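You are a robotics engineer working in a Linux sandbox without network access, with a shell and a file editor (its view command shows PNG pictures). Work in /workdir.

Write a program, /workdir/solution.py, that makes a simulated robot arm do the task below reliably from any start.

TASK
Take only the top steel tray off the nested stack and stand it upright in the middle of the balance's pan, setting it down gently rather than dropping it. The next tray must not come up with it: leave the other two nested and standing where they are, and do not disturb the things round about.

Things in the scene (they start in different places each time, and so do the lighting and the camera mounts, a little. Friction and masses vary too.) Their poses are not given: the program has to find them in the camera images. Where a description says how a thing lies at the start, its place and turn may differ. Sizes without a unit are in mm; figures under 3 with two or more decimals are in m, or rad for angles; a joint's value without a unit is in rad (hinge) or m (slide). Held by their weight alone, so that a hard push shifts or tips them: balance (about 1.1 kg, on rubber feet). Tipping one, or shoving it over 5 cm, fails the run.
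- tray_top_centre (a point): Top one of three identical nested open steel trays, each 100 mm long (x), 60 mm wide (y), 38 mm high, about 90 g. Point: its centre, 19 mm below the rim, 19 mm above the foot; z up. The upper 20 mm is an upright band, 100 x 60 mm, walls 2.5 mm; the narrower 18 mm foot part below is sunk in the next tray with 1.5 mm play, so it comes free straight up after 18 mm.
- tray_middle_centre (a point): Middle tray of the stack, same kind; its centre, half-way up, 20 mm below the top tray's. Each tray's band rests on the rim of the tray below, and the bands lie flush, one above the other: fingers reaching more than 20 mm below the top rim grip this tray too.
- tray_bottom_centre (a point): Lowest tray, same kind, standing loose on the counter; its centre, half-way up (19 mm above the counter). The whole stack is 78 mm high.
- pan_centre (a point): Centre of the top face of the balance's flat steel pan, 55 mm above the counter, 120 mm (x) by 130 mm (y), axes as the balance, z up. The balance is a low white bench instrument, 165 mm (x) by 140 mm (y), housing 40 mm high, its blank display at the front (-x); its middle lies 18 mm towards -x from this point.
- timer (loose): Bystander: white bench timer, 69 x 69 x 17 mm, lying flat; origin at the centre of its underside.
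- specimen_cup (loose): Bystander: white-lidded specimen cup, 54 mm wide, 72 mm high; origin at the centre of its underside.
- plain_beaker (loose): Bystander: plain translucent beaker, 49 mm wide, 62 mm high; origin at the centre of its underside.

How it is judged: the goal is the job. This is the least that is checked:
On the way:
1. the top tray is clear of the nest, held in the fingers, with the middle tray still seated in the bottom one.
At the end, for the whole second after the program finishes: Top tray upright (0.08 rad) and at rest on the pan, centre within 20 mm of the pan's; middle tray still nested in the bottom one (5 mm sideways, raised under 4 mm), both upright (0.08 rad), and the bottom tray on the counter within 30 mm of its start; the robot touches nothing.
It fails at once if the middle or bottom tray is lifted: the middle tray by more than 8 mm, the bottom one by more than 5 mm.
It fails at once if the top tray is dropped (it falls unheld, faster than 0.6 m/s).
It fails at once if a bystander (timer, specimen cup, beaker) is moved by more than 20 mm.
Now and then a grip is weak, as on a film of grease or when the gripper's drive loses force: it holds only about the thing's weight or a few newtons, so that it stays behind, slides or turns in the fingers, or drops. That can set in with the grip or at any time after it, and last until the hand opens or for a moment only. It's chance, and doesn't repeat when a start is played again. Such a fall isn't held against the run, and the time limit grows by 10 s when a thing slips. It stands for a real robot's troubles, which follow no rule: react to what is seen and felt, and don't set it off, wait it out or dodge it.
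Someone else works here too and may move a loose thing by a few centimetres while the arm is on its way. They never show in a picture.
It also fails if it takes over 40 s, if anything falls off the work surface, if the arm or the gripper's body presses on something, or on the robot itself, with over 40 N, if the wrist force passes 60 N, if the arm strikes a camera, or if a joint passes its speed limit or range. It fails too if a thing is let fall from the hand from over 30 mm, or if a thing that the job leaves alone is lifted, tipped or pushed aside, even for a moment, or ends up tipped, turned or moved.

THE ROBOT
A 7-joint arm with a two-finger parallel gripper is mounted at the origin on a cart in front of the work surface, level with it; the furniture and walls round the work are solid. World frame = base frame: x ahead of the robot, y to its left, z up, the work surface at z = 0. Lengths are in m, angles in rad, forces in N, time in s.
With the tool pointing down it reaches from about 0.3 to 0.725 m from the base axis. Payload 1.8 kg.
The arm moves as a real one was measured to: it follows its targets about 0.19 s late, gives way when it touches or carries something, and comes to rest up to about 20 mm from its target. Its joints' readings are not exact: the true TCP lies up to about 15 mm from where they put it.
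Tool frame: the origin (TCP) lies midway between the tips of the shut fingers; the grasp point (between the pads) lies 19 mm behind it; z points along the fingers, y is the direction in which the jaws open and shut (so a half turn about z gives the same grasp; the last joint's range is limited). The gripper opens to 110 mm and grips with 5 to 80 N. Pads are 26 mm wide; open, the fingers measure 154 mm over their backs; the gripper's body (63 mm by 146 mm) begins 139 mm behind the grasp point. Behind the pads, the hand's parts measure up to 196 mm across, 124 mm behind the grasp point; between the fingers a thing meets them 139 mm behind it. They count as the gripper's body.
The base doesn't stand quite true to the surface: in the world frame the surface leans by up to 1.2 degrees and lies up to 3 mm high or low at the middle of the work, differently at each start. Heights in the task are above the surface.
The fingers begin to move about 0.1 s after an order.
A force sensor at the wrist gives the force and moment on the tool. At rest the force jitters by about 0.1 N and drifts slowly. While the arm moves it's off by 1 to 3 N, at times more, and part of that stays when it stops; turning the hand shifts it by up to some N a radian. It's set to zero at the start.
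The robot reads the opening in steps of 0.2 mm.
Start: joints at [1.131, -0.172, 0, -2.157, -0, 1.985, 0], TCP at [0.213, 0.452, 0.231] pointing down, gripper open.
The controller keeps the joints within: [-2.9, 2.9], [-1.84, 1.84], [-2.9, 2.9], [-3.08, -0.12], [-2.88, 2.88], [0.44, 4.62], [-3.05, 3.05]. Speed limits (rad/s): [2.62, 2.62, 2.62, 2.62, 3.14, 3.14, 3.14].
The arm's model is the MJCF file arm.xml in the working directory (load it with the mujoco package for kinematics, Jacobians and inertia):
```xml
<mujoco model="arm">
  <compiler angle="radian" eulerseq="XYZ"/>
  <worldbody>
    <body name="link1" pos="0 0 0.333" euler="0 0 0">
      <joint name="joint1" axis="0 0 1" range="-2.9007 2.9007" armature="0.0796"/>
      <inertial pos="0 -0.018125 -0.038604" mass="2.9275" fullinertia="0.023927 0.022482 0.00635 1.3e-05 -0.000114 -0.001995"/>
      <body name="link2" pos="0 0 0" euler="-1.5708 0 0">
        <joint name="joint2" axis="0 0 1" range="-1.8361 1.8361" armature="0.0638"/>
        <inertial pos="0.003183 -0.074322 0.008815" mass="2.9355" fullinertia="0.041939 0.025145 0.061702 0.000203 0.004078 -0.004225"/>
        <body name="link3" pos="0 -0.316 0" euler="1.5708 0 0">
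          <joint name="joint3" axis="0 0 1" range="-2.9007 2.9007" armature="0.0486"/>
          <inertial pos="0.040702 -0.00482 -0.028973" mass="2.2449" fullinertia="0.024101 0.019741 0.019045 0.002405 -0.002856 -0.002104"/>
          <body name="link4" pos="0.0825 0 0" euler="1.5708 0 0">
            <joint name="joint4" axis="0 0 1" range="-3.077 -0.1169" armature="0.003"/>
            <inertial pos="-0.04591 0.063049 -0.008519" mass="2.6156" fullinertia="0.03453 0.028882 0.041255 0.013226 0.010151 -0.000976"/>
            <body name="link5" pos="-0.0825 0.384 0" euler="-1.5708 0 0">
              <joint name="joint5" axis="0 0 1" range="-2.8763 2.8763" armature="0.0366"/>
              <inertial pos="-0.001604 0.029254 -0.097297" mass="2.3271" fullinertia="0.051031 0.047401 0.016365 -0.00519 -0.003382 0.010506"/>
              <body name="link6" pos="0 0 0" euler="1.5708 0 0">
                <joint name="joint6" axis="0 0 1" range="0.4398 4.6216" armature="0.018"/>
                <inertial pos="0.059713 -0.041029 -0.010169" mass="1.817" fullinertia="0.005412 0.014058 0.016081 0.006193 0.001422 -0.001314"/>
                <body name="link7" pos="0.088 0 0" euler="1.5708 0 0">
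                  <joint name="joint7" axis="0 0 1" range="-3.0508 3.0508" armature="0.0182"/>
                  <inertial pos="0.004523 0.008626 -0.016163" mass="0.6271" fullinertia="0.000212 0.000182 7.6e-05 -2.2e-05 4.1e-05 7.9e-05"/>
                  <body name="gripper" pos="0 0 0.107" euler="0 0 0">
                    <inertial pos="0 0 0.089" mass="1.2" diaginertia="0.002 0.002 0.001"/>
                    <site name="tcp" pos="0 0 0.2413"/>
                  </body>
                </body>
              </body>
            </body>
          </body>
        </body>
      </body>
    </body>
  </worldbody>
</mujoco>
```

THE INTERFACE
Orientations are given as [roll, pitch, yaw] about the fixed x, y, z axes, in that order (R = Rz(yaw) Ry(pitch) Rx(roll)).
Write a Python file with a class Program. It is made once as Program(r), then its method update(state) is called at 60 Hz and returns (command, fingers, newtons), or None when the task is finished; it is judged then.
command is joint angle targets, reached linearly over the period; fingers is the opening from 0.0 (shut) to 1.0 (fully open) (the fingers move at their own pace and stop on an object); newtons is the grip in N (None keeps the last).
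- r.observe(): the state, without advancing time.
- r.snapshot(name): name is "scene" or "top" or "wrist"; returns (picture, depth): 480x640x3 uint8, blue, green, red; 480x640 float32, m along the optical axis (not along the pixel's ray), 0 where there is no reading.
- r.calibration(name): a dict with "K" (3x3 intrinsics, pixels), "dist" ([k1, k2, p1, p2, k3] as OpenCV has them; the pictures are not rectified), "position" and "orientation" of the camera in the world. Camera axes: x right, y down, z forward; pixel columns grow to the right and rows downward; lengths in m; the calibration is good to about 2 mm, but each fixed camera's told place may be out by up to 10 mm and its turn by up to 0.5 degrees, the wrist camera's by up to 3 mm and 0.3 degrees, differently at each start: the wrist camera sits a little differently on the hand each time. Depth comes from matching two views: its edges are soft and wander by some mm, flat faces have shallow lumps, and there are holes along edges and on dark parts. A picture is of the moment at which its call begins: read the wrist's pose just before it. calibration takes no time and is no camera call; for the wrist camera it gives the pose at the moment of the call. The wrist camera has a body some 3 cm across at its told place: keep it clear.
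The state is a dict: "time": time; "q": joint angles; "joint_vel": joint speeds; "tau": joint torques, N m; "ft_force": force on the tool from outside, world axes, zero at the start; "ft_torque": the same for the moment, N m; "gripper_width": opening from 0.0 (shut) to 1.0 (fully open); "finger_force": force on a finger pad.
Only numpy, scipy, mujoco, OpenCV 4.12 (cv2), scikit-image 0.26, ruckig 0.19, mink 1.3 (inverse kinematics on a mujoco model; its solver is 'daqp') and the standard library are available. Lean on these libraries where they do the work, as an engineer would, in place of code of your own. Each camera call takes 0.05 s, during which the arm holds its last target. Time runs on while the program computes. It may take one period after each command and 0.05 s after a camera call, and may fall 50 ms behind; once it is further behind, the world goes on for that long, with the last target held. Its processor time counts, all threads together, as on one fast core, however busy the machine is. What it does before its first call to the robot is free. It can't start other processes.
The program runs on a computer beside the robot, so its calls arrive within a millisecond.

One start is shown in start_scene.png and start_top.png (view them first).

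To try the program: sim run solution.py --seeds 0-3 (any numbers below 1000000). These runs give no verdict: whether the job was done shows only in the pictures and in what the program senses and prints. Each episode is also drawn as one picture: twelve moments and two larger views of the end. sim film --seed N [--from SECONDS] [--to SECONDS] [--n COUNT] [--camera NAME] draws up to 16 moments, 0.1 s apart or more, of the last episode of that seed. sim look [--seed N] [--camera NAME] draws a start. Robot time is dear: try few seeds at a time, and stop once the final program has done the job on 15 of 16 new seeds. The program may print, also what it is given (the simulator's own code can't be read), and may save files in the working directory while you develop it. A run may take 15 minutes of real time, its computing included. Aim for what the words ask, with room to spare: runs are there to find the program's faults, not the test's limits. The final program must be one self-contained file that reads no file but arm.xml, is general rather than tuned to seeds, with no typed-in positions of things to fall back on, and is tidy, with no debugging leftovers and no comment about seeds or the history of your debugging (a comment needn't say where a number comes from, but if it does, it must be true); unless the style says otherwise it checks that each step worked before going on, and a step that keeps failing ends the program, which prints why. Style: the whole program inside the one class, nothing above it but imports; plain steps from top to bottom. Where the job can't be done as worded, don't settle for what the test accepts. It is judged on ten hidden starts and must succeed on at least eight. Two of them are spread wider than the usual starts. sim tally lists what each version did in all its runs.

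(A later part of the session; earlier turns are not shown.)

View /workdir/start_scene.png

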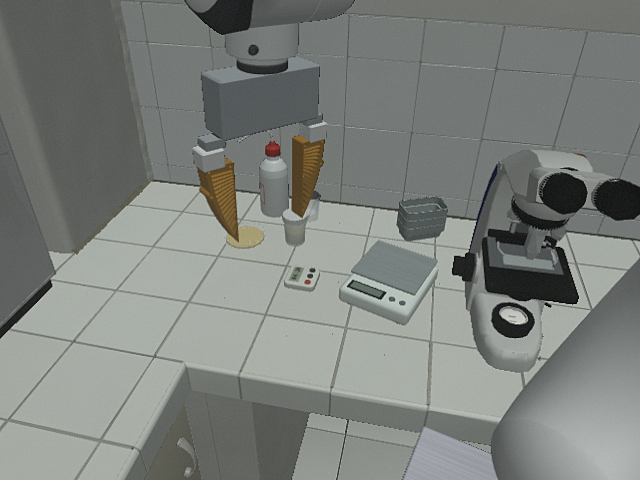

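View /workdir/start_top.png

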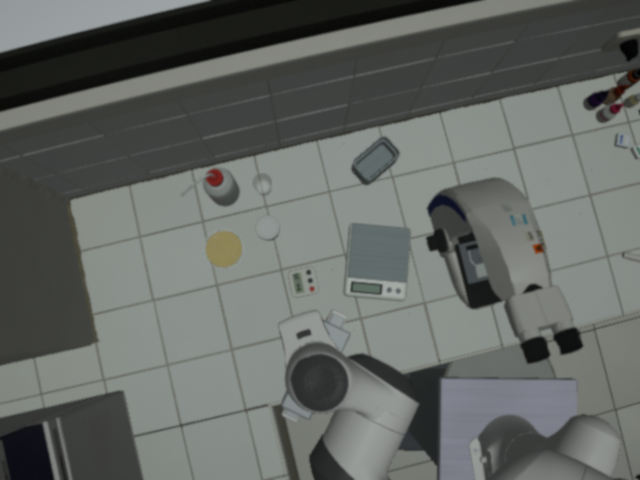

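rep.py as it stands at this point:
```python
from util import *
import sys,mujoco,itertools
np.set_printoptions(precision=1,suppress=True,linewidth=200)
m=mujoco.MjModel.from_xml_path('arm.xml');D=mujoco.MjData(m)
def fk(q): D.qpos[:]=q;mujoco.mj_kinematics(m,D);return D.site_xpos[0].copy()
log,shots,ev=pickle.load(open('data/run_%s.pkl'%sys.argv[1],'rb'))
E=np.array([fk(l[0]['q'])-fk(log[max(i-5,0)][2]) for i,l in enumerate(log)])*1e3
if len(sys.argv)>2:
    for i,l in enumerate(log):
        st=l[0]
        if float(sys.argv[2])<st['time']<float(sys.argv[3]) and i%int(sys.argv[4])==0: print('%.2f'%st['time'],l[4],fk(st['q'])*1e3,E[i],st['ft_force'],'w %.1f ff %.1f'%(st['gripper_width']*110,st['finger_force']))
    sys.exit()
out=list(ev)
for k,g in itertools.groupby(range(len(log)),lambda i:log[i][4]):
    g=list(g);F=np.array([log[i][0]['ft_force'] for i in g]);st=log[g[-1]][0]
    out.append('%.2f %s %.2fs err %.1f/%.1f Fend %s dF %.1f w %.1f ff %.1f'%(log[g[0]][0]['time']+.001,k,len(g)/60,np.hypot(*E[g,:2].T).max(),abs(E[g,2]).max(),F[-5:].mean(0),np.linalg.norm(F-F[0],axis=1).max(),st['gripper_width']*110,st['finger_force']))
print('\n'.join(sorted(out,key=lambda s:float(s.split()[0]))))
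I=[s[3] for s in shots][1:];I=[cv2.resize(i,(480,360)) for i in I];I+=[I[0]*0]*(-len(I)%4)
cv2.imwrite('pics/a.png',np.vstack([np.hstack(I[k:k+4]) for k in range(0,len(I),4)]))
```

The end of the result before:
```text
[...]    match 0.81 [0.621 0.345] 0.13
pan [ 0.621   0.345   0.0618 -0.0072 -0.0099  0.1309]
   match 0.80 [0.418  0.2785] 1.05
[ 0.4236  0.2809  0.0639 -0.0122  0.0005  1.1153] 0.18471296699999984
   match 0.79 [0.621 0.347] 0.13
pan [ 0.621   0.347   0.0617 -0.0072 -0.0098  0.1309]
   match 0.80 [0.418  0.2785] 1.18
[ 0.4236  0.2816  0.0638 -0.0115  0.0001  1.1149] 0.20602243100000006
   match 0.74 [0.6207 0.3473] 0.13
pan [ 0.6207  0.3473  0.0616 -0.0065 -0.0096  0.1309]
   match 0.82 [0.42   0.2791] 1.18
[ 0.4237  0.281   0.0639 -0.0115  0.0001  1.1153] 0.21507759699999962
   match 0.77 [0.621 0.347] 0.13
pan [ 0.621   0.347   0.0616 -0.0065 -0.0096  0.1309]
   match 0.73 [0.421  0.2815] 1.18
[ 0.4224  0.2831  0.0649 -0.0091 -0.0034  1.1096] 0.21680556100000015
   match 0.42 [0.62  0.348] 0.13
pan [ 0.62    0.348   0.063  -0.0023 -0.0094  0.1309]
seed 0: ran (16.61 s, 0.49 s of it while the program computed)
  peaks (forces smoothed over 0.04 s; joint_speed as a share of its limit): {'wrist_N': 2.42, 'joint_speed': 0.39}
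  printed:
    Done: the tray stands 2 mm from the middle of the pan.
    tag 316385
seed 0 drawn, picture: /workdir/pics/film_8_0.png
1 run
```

```bash
cd /workdir; python3 rep.py 316385; python3 rep.py 316385 6 14.5 5
```

View /workdir/pics/film_8_0.png

View /workdir/pics/a.png

```text
0.00 shift [ 1.4 -1.1  1.1]
0.00 survey/move 1.10s err 1.8/3.6 Fend [-1.5  0.6 -0.2] dF 3.3 w 110.0 ff 0.0
1.15 survey/wait 0.15s err 0.7/1.1 Fend [-0.4  0.1 -0.2] dF 0.6 w 110.0 ff 0.0
1.30   match 0.71 [616.  360.8] 0.13
1.30   match 0.95 [422.  290.8] 1.18
1.30 grasp [  422.    290.7    73.2  3135.3  -129.3 -1962.6] 0.06 1 room 40
1.30 approach/follow/move 3.25s err 3.0/1.4 Fend [-0.4 -3.6 -0.2] dF 5.1 w 110.0 ff 0.0
4.88 approach/settle/wait 0.12s err 2.3/0.4 Fend [-0.8 -3.2 -0.1] dF 0.6 w 110.0 ff 0.0
4.99   match 0.98 [424.  286.8] 1.18
4.99   fit (array([ 424.3,  284.9,   61.5,  -15.9,   -8.4, 1117.8]), 'h 59.6', 'in tool', array([   -8.6,    -2.4,    86. ,  3130.9,   140.9, -3083.3]))
4.99 grasp [  424.2   284.9    66.5  3158.2     6.9 -2023.8] 0.06 1 room 37
4.99 approach/move 0.82s err 1.9/2.3 Fend [-0.8 -4.  -0.9] dF 2.1 w 81.9 ff 0.0
5.93 approach/settle/wait 0.12s err 0.9/1.3 Fend [-0.6 -3.2  0.2] dF 1.2 w 81.9 ff 0.0
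6.05 approach/settle 0.27s err 1.0/1.5 Fend [-0.9 -3.3 -0.2] dF 0.7 w 81.9 ff 0.0
6.32   match 1.00 [421.8 288.4] 1.05
6.32   fit (array([ 421.8,  286.8,   61.2,  -10.2,   -5. , 1117.1]), 'h 59.6', 'in tool', array([   -0.6,     3.8,    31.7, -3133.3,    -2.6,  3139.7]))
6.32 approach/move 0.87s err 0.8/1.2 Fend [-0.8 -2.8 -0.2] dF 1.2 w 81.9 ff 0.0
7.23 approach/settle/wait 0.12s err 0.3/0.1 Fend [-0.6 -3.  -0.3] dF 0.8 w 81.9 ff 0.0
7.35   match 1.00 [421.3 288.8] 1.18
7.35   fit (array([ 421.2,  287.4,   61.2,  -12.9,   -8.2, 1120.5]), 'h 59.6', 'in tool', array([   -0.2,     1.1,     5. , -3141.4,     1.3,  3137.6]))
7.35 grip 0.40s err 0.3/0.1 Fend [-0.5 -3.1 -0.2] dF 0.4 w 66.6 ff 0.0
7.80 grip/wait 0.35s err 0.3/0.1 Fend [-0.4 -3.1 -0.2] dF 0.6 w 58.0 ff 13.6
8.15 lift/move 0.35s err 0.5/2.2 Fend [-0.7 -3.3 -1.1] dF 1.6 w 58.3 ff 12.5
8.50 lift/wait 0.35s err 0.5/2.3 Fend [-0.5 -3.1 -1.4] dF 0.9 w 58.3 ff 12.5
8.85 lift/move 1.42s err 0.8/1.9 Fend [-1.1 -3.1 -0.2] dF 1.8 w 58.3 ff 12.5
10.27 lift/wait 0.15s err 0.3/1.8 Fend [-0.8 -3.5 -1.2] dF 1.1 w 58.3 ff 12.5
10.42   fit (array([ 421.7,  286.6,  114.9,  -10.3,   -8.3, 1119.6]), 'h 113.3', 'in tool', array([   -0.2,    -0.5,     5. , -3139.1,     1.2,  3139.1]))
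10.42 carry [  615.4   360.9   126.2  3156.7     6.1 -2024.5] 1
10.42 carry/follow/move 1.43s err 2.7/1.5 Fend [ 0.1 -3.2 -1.3] dF 2.8 w 58.3 ff 12.5
11.90 carry/settle/wait 0.12s err 2.2/1.6 Fend [-0.3 -3.3 -1.6] dF 1.0 w 58.3 ff 12.5
12.02   fit (array([ 617.7,  361.4,  119.6,   -7.3,   -6.7, 1119.9]), 'h 115.2', 'in tool', array([   -0.3,    -0.5,     5. , -3134.5,     2.4,  3139.1]))
12.02   match 0.46 [621.5 350.8] 0.13
12.02 set_down/move 0.65s err 2.4/2.7 Fend [-0.9 -3.5 -2.3] dF 2.4 w 58.0 ff 12.5
12.80 set_down/settle/wait 0.12s err 1.5/1.9 Fend [-0.7 -3.1 -1.2] dF 1.1 w 57.6 ff 12.5
12.92 set_down/settle 0.20s err 1.5/1.3 Fend [-0.4 -3.2 -1. ] dF 0.6 w 57.6 ff 12.5
13.12 set_down/move 0.60s err 1.5/1.0 Fend [-1.  -3.5  0.2] dF 2.0 w 57.6 ff 12.5
13.72 withdraw 0.25s err 0.6/2.2 Fend [-0.9 -3.3  0.1] dF 1.2 w 65.9 ff 0.0
13.97 withdraw/wait 0.30s err 0.4/0.1 Fend [-0.8 -3.3  0.1] dF 0.4 w 81.9 ff 0.0
14.27 withdraw/move 0.82s err 1.3/2.8 Fend [-1.  -3.3  0.9] dF 3.0 w 81.9 ff 0.0
15.08 find_tray_again/settle/wait 0.12s err 0.6/1.5 Fend [-1.2 -3.2  0. ] dF 0.6 w 81.9 ff 0.0
15.20   match 0.40 [500.8 323.7] 1.57
15.20   match 0.17 [430.7 299.4] 1.18
15.20   match 1.00 [622.7 350.4] 1.05
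15.20   match 0.80 [622.7 348.9] 1.18
15.20   fit (array([ 622.8,  349.6,   78.3,  -14.2,   -3.9, 1121. ]), 'h 74.8', 'in tool', array([    0.3,    -0.9,    76.1, -3131.2,     1.5,  3139.2]))
6.08 approach/settle [424.8 285.   94.1] [1.  0.1 1.5] [-0.6 -2.8  0.1] w 81.9 ff 0.0
6.17 approach/settle [424.7 284.9  93.9] [ 0.9 -0.1  1.4] [-1.  -3.1  0.1] w 81.9 ff 0.0
6.25 approach/settle [424.5 284.8  93.5] [ 0.7 -0.2  0.9] [-0.9 -3.2 -0.2] w 81.9 ff 0.0
6.38 approach/move [424.1 284.5  92.6] [ 0.4 -0.4  0. ] [-0.6 -3.1 -0.3] w 81.9 ff 0.0
6.47 approach/move [424.  284.5  92.3] [ 0.2 -0.5 -0.2] [-0.8 -3.1  0.1] w 81.9 ff 0.0
6.55 approach/move [423.8 284.5  91.8] [ 0.1 -0.6  0.3] [-1.  -3.5  0.4] w 81.9 ff 0.0
6.63 approach/move [423.4 284.5  89.6] [-0.1 -0.7  1. ] [-1.  -3.1  0.3] w 81.9 ff 0.0
6.72 approach/move [423.3 284.9  86.4] [ 0.1 -0.6  1.2] [-0.5 -3.3  0.4] w 81.9 ff 0.0
6.80 approach/move [423.3 285.2  82.9] [ 0.4 -0.5  1. ] [-1.2 -3.3 -0. ] w 81.9 ff 0.0
6.88 approach/move [423.  285.4  79. ] [ 0.3 -0.6  0.5] [-0.6 -3.   0.5] w 81.9 ff 0.0
6.97 approach/move [422.6 285.5  75.3] [ 0.1 -0.7  0.1] [-1.1 -3.4  0.1] w 81.9 ff 0.0
7.05 approach/move [422.3 285.7  71.9] [ 0.1 -0.7  0. ] [-0.9 -3.7  0.2] w 81.9 ff 0.0
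7.13 approach/move [422.1 286.2  68.7] [ 0.2 -0.5  0.2] [-1.2 -2.9  0.3] w 81.9 ff 0.0
7.22 approach/move [422.  286.6  66.5] [ 0.2 -0.2  0. ] [-0.9 -2.8 -0.7] w 81.9 ff 0.0
7.30 approach/settle/wait [422.  286.7  66.1] [ 0.3 -0.1 -0. ] [-0.5 -3.   0. ] w 81.9 ff 0.0
7.43 grip [422.  286.8  66.1] [ 0.3 -0.1 -0.1] [-0.5 -3.2 -0.1] w 81.9 ff 0.0
7.52 grip [422.  286.8  66.2] [ 0.3 -0.  -0. ] [-0.5 -3.3 -0.2] w 81.9 ff 0.0
7.60 grip [422.  286.8  66.1] [ 0.3 -0.1 -0.1] [-0.6 -3.2 -0.1] w 78.5 ff 0.0
7.68 grip [422.1 286.8  66.2] [ 0.3 -0.1 -0. ] [-0.6 -3.2 -0.1] w 73.3 ff 0.0
7.77 grip [422.  286.8  66.2] [ 0.3 -0.  -0. ] [-0.5 -3.2 -0.2] w 67.7 ff 0.0
7.85 grip/wait [422.  286.8  66.1] [ 0.3 -0.  -0.1] [-1.  -3.1 -0.1] w 62.1 ff 0.1
7.93 grip/wait [422.  286.8  66.1] [ 0.2  0.  -0.1] [-0.4 -3.1 -0.1] w 57.6 ff 25.0
8.02 grip/wait [422.  286.8  66.1] [ 0.2  0.  -0.1] [-0.5 -3.3  0. ] w 57.6 ff 25.0
8.10 grip/wait [422.  286.8  66.1] [ 0.2  0.  -0.1] [-0.3 -2.9 -0. ] w 57.6 ff 17.3
8.18 lift/move [422.  286.8  66.1] [ 0.2  0.  -0.1] [-0.4 -3.3 -0.2] w 58.0 ff 12.7
8.27 lift/move [422.  286.8  66.1] [ 0.2 -0.  -0.2] [-0.5 -3.  -0.2] w 58.3 ff 12.5
8.35 lift/move [422.1 286.9  66.5] [ 0.4  0.1 -0.9] [-0.7 -3.6 -1. ] w 58.3 ff 12.5
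8.43 lift/move [422.1 287.   67.3] [ 0.4  0.2 -1.8] [-0.8 -3.5 -1.3] w 58.3 ff 12.5
8.52 lift/wait [421.6 286.7  67.9] [-0.1 -0.1 -2.3] [-0.7 -3.1 -1. ] w 58.3 ff 12.5
8.60 lift/wait [421.3 286.5  68. ] [-0.4 -0.3 -2.2] [-0.6 -3.3 -1.5] w 58.3 ff 12.5
8.68 lift/wait [421.4 286.6  68.5] [-0.3 -0.3 -1.7] [-0.7 -3.3 -1.5] w 58.3 ff 12.5
8.77 lift/wait [421.5 286.7  69.2] [-0.2 -0.1 -1. ] [-0.3 -3.2 -1.4] w 58.3 ff 12.5
8.85 lift/move [421.6 286.7  69.7] [-0.1 -0.1 -0.5] [-0.7 -3.1 -1.4] w 58.3 ff 12.5
8.93 lift/move [421.5 286.7  69.9] [-0.1 -0.1 -0.3] [-1.  -3.1 -1.3] w 58.3 ff 12.5
9.02 lift/move [421.4 286.6  70.1] [-0.2 -0.2 -0.8] [-0.8 -3.2 -1.7] w 58.3 ff 12.5
9.10 lift/move [421.2 286.5  71.6] [-0.4 -0.3 -1.5] [-1.1 -3.3 -1.5] w 58.3 ff 12.5
9.18 lift/move [421.  286.4  74. ] [-0.6 -0.4 -1.6] [-0.9 -3.4 -1.2] w 58.3 ff 12.5
9.27 lift/move [420.9 286.4  76.9] [-0.7 -0.4 -1.2] [-0.5 -3.3 -1.1] w 58.3 ff 12.5
9.35 lift/move [421.1 286.5  79.9] [-0.5 -0.3 -0.7] [-0.2 -3.2 -1.4] w 58.3 ff 12.5
9.43 lift/move [421.2 286.7  82.8] [-0.3 -0.1 -0.3] [-0.9 -3.1 -1.1] w 58.3 ff 12.5
9.52 lift/move [421.2 286.7  85.5] [-0.2 -0.1 -0.1] [-0.9 -3.3 -1.7] w 58.3 ff 12.5
9.60 lift/move [421.1 286.6  87.6] [-0.3 -0.2 -0.1] [-0.5 -3.6 -0.3] w 58.3 ff 12.5
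9.68 lift/move [420.9 286.5  88.1] [-0.5 -0.3 -0. ] [-0.7 -3.5 -1.3] w 58.3 ff 12.5
9.77 lift/move [420.9 286.5  88.2] [-0.5 -0.3 -0.2] [-1.2 -3.5 -1.4] w 58.3 ff 12.5
9.85 lift/move [421.1 286.7  89.5] [-0.3 -0.1 -1. ] [-0.7 -3.4 -2. ] w 58.3 ff 12.5
9.93 lift/move [421.3 286.8  94.2] [-0.1 -0.  -1.8] [-1.4 -3.  -2.5] w 58.3 ff 12.5
10.02 lift/move [421.4 286.8 102.1] [-0.   0.  -1.7] [-1.4 -2.6 -2.5] w 58.3 ff 12.5
10.10 lift/move [421.4 286.9 110.9] [ 0.   0.1 -0.6] [-0.2 -3.1 -0.5] w 58.3 ff 12.5
10.18 lift/move [421.4 286.9 117.7] [-0.   0.1  1. ] [-0.7 -2.8 -0.2] w 58.3 ff 12.5
10.27 lift/wait [421.3 286.8 120.2] [-0.2  0.   1.8] [-0.9 -3.4 -0.8] w 58.3 ff 12.5
10.35 lift/wait [421.2 286.8 120.2] [-0.3 -0.   1.7] [-0.4 -3.5 -1.1] w 58.3 ff 12.5
10.48 carry/follow/move [420.9 286.5 119.3] [-0.6 -0.3  0.7] [-0.5 -3.2 -1.3] w 58.3 ff 12.5
10.57 carry/follow/move [420.6 286.2 118.4] [-0.8 -0.6 -0.1] [-0.9 -3.4 -1.3] w 58.3 ff 12.5
10.65 carry/follow/move [421.  286.3 117.9] [-1.5 -0.9 -0.7] [-1.3 -3.8 -1.1] w 58.3 ff 12.5
10.73 carry/follow/move [424.4 287.8 118.1] [-2.3 -1.  -0.7] [-2.1 -4.4 -1.4] w 58.3 ff 12.5
10.82 carry/follow/move [433.1 291.7 118.9] [-2.6 -0.5 -0.3] [-2.8 -5.  -1.3] w 58.3 ff 12.5
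10.90 carry/follow/move [446.6 297.1 120.2] [-2.6 -0.3  0.5] [-1.1 -4.2 -1.6] w 58.3 ff 12.5
10.98 carry/follow/move [463.3 303.4 121.4] [-2.  -0.1  1.1] [-0.9 -3.8 -1.2] w 58.3 ff 12.5
11.07 carry/follow/move [481.1 309.9 122.2] [-1.  -0.1  1.2] [-0.3 -3.2 -1.7] w 58.3 ff 12.5
11.15 carry/follow/move [498.4 316.2 122.2] [-0.3 -0.1  0.5] [-1.5 -3.2 -1.8] w 58.3 ff 12.5
11.23 carry/follow/move [515.2 322.5 121.8] [-0.1 -0.2 -0.5] [-1.3 -2.4 -1.1] w 58.3 ff 12.5
11.32 carry/follow/move [531.6 328.8 121.6] [-0.4 -0.2 -1.3] [-1.5 -4.2 -1.4] w 58.3 ff 12.5
11.40 carry/follow/move [548.  335.2 122.2] [-0.7 -0.2 -1.4] [-0.8 -3.9 -2. ] w 58.3 ff 12.5
11.48 carry/follow/move [564.6 341.8 123.4] [-0.7  0.  -0.8] [-1.1 -3.2 -2.6] w 58.3 ff 12.5
11.57 carry/follow/move [581.4 348.1 124.9] [-0.4  0.  -0. ] [-1.1 -2.9 -1.4] w 58.3 ff 12.5
11.65 carry/follow/move [596.9 353.8 126. ] [0.4 0.1 0.5] [ 0.6 -3.1 -0.1] w 58.3 ff 12.5
11.73 carry/follow/move [608.7 358.  126.3] [1.4 0.2 0.4] [ 1.5 -3.6 -0.7] w 58.3 ff 12.5
11.82 carry/follow/move [615.4 360.3 125.9] [ 2.1  0.3 -0.3] [ 0.3 -3.1 -1.2] w 58.3 ff 12.5
11.90 carry/settle/wait [617.4 361.1 125. ] [ 2.2  0.3 -1.3] [ 0.4 -3.2 -1.5] w 58.3 ff 12.5
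11.98 carry/settle/wait [617.1 361.3 124.6] [ 1.8  0.4 -1.6] [-0.5 -3.3 -1.3] w 58.3 ff 12.5
12.20 set_down/move [617.1 361.5 125. ] [ 1.7  0.7 -1.2] [-0.5 -3.3 -1.3] w 58.3 ff 12.5
12.28 set_down/move [617.2 361.5 125.1] [ 1.7  0.7 -0.9] [-0.6 -3.2 -1.4] w 58.3 ff 12.5
12.37 set_down/move [616.8 361.  124.2] [1.1 0.8 0.2] [-0.7 -2.7 -0.5] w 58.3 ff 12.5
12.45 set_down/move [616.8 359.6 120.4] [0.1 1.1 2. ] [-1.7 -2.9  0.5] w 58.3 ff 12.5
12.53 set_down/move [617.8 357.8 113.1] [-0.3  1.8  2.7] [-0.9 -1.8 -0. ] w 58.3 ff 12.5
12.62 set_down/move [619.  355.9 104.1] [-0.3  2.3  1.8] [-1.1 -3.  -0.6] w 58.3 ff 12.5
12.70 set_down/move [620. 354.  96.] [-0.3  2.3 -0.1] [-0.8 -4.1 -2.3] w 58.3 ff 12.5
12.78 set_down/move [620.6 352.5  91.9] [-0.2  1.6 -1.8] [-0.8 -3.1 -2.1] w 58.0 ff 12.5
12.87 set_down/settle/wait [620.8 352.2  91.7] [ 0.   1.4 -1.7] [-0.7 -3.2 -1.2] w 57.6 ff 12.5
12.95 set_down/settle [621.  352.3  92.3] [ 0.2  1.5 -1.1] [-0.8 -3.4 -1. ] w 57.6 ff 12.5
13.03 set_down/settle [621.3 352.3  92.9] [ 0.4  1.5 -0.5] [-0.5 -3.3 -0.9] w 57.6 ff 12.5
13.12 set_down/move [621.5 352.2  93.1] [ 0.6  1.3 -0.2] [-0.5 -3.2 -1. ] w 57.6 ff 12.5
13.20 set_down/move [621.5 352.1  93.2] [ 0.7  1.2 -0.2] [-0.5 -3.2 -0.9] w 57.6 ff 12.5
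13.28 set_down/move [621.4 351.8  92.9] [0.6 1.  0.1] [-0.6 -3.5 -1. ] w 57.6 ff 12.5
13.37 set_down/move [620.8 351.5  92.1] [-0.   0.7  0.5] [-0.9 -3.2 -1.1] w 57.6 ff 12.5
13.45 set_down/move [620.5 351.5  91.2] [-0.3  0.6  0.9] [-1.3 -2.8 -0.6] w 57.6 ff 12.5
13.53 set_down/move [620.5 351.5  90. ] [-0.4  0.6  1. ] [-1.1 -2.6 -1.2] w 57.6 ff 12.5
13.62 set_down/move [620.5 351.4  88.7] [-0.3  0.6  0.9] [-0.9 -3.1 -1.3] w 57.6 ff 12.5
13.70 set_down/move [620.7 351.4  87.5] [-0.1  0.5  1. ] [-1.2 -3.5  0.9] w 57.6 ff 12.5
13.78 withdraw [620.8 351.5  87.5] [-0.   0.6  2.2] [-1.  -3.4  0.8] w 57.6 ff 12.5
13.87 withdraw [620.9 351.5  87.5] [0.2 0.1 0. ] [-0.9 -3.4  0.5] w 58.7 ff 5.4
13.95 withdraw [621.  351.6  87.5] [0.3 0.1 0.1] [-1.1 -3.2  0.1] w 65.9 ff 0.0
14.03 withdraw/wait [621.  351.6  87.5] [0.3 0.2 0.1] [-0.9 -3.1  0.1] w 74.5 ff 0.0
14.12 withdraw/wait [621.1 351.6  87.5] [0.3 0.2 0.1] [-0.7 -3.5  0.1] w 80.5 ff 0.0
14.20 withdraw/wait [621.1 351.6  87.5] [0.3 0.2 0.1] [-0.7 -3.2 -0. ] w 81.7 ff 0.0
14.28 withdraw/move [621.1 351.6  87.5] [0.3 0.2 0.1] [-1.  -3.2 -0. ] w 81.9 ff 0.0
14.37 withdraw/move [621.1 351.6  87.5] [0.3 0.2 0.1] [-1.  -3.2  0.1] w 81.9 ff 0.0
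14.45 withdraw/move [621.2 351.6  87.8] [ 0.4  0.2 -0.7] [-1.1 -3.3 -1.1] w 81.9 ff 0.0
```

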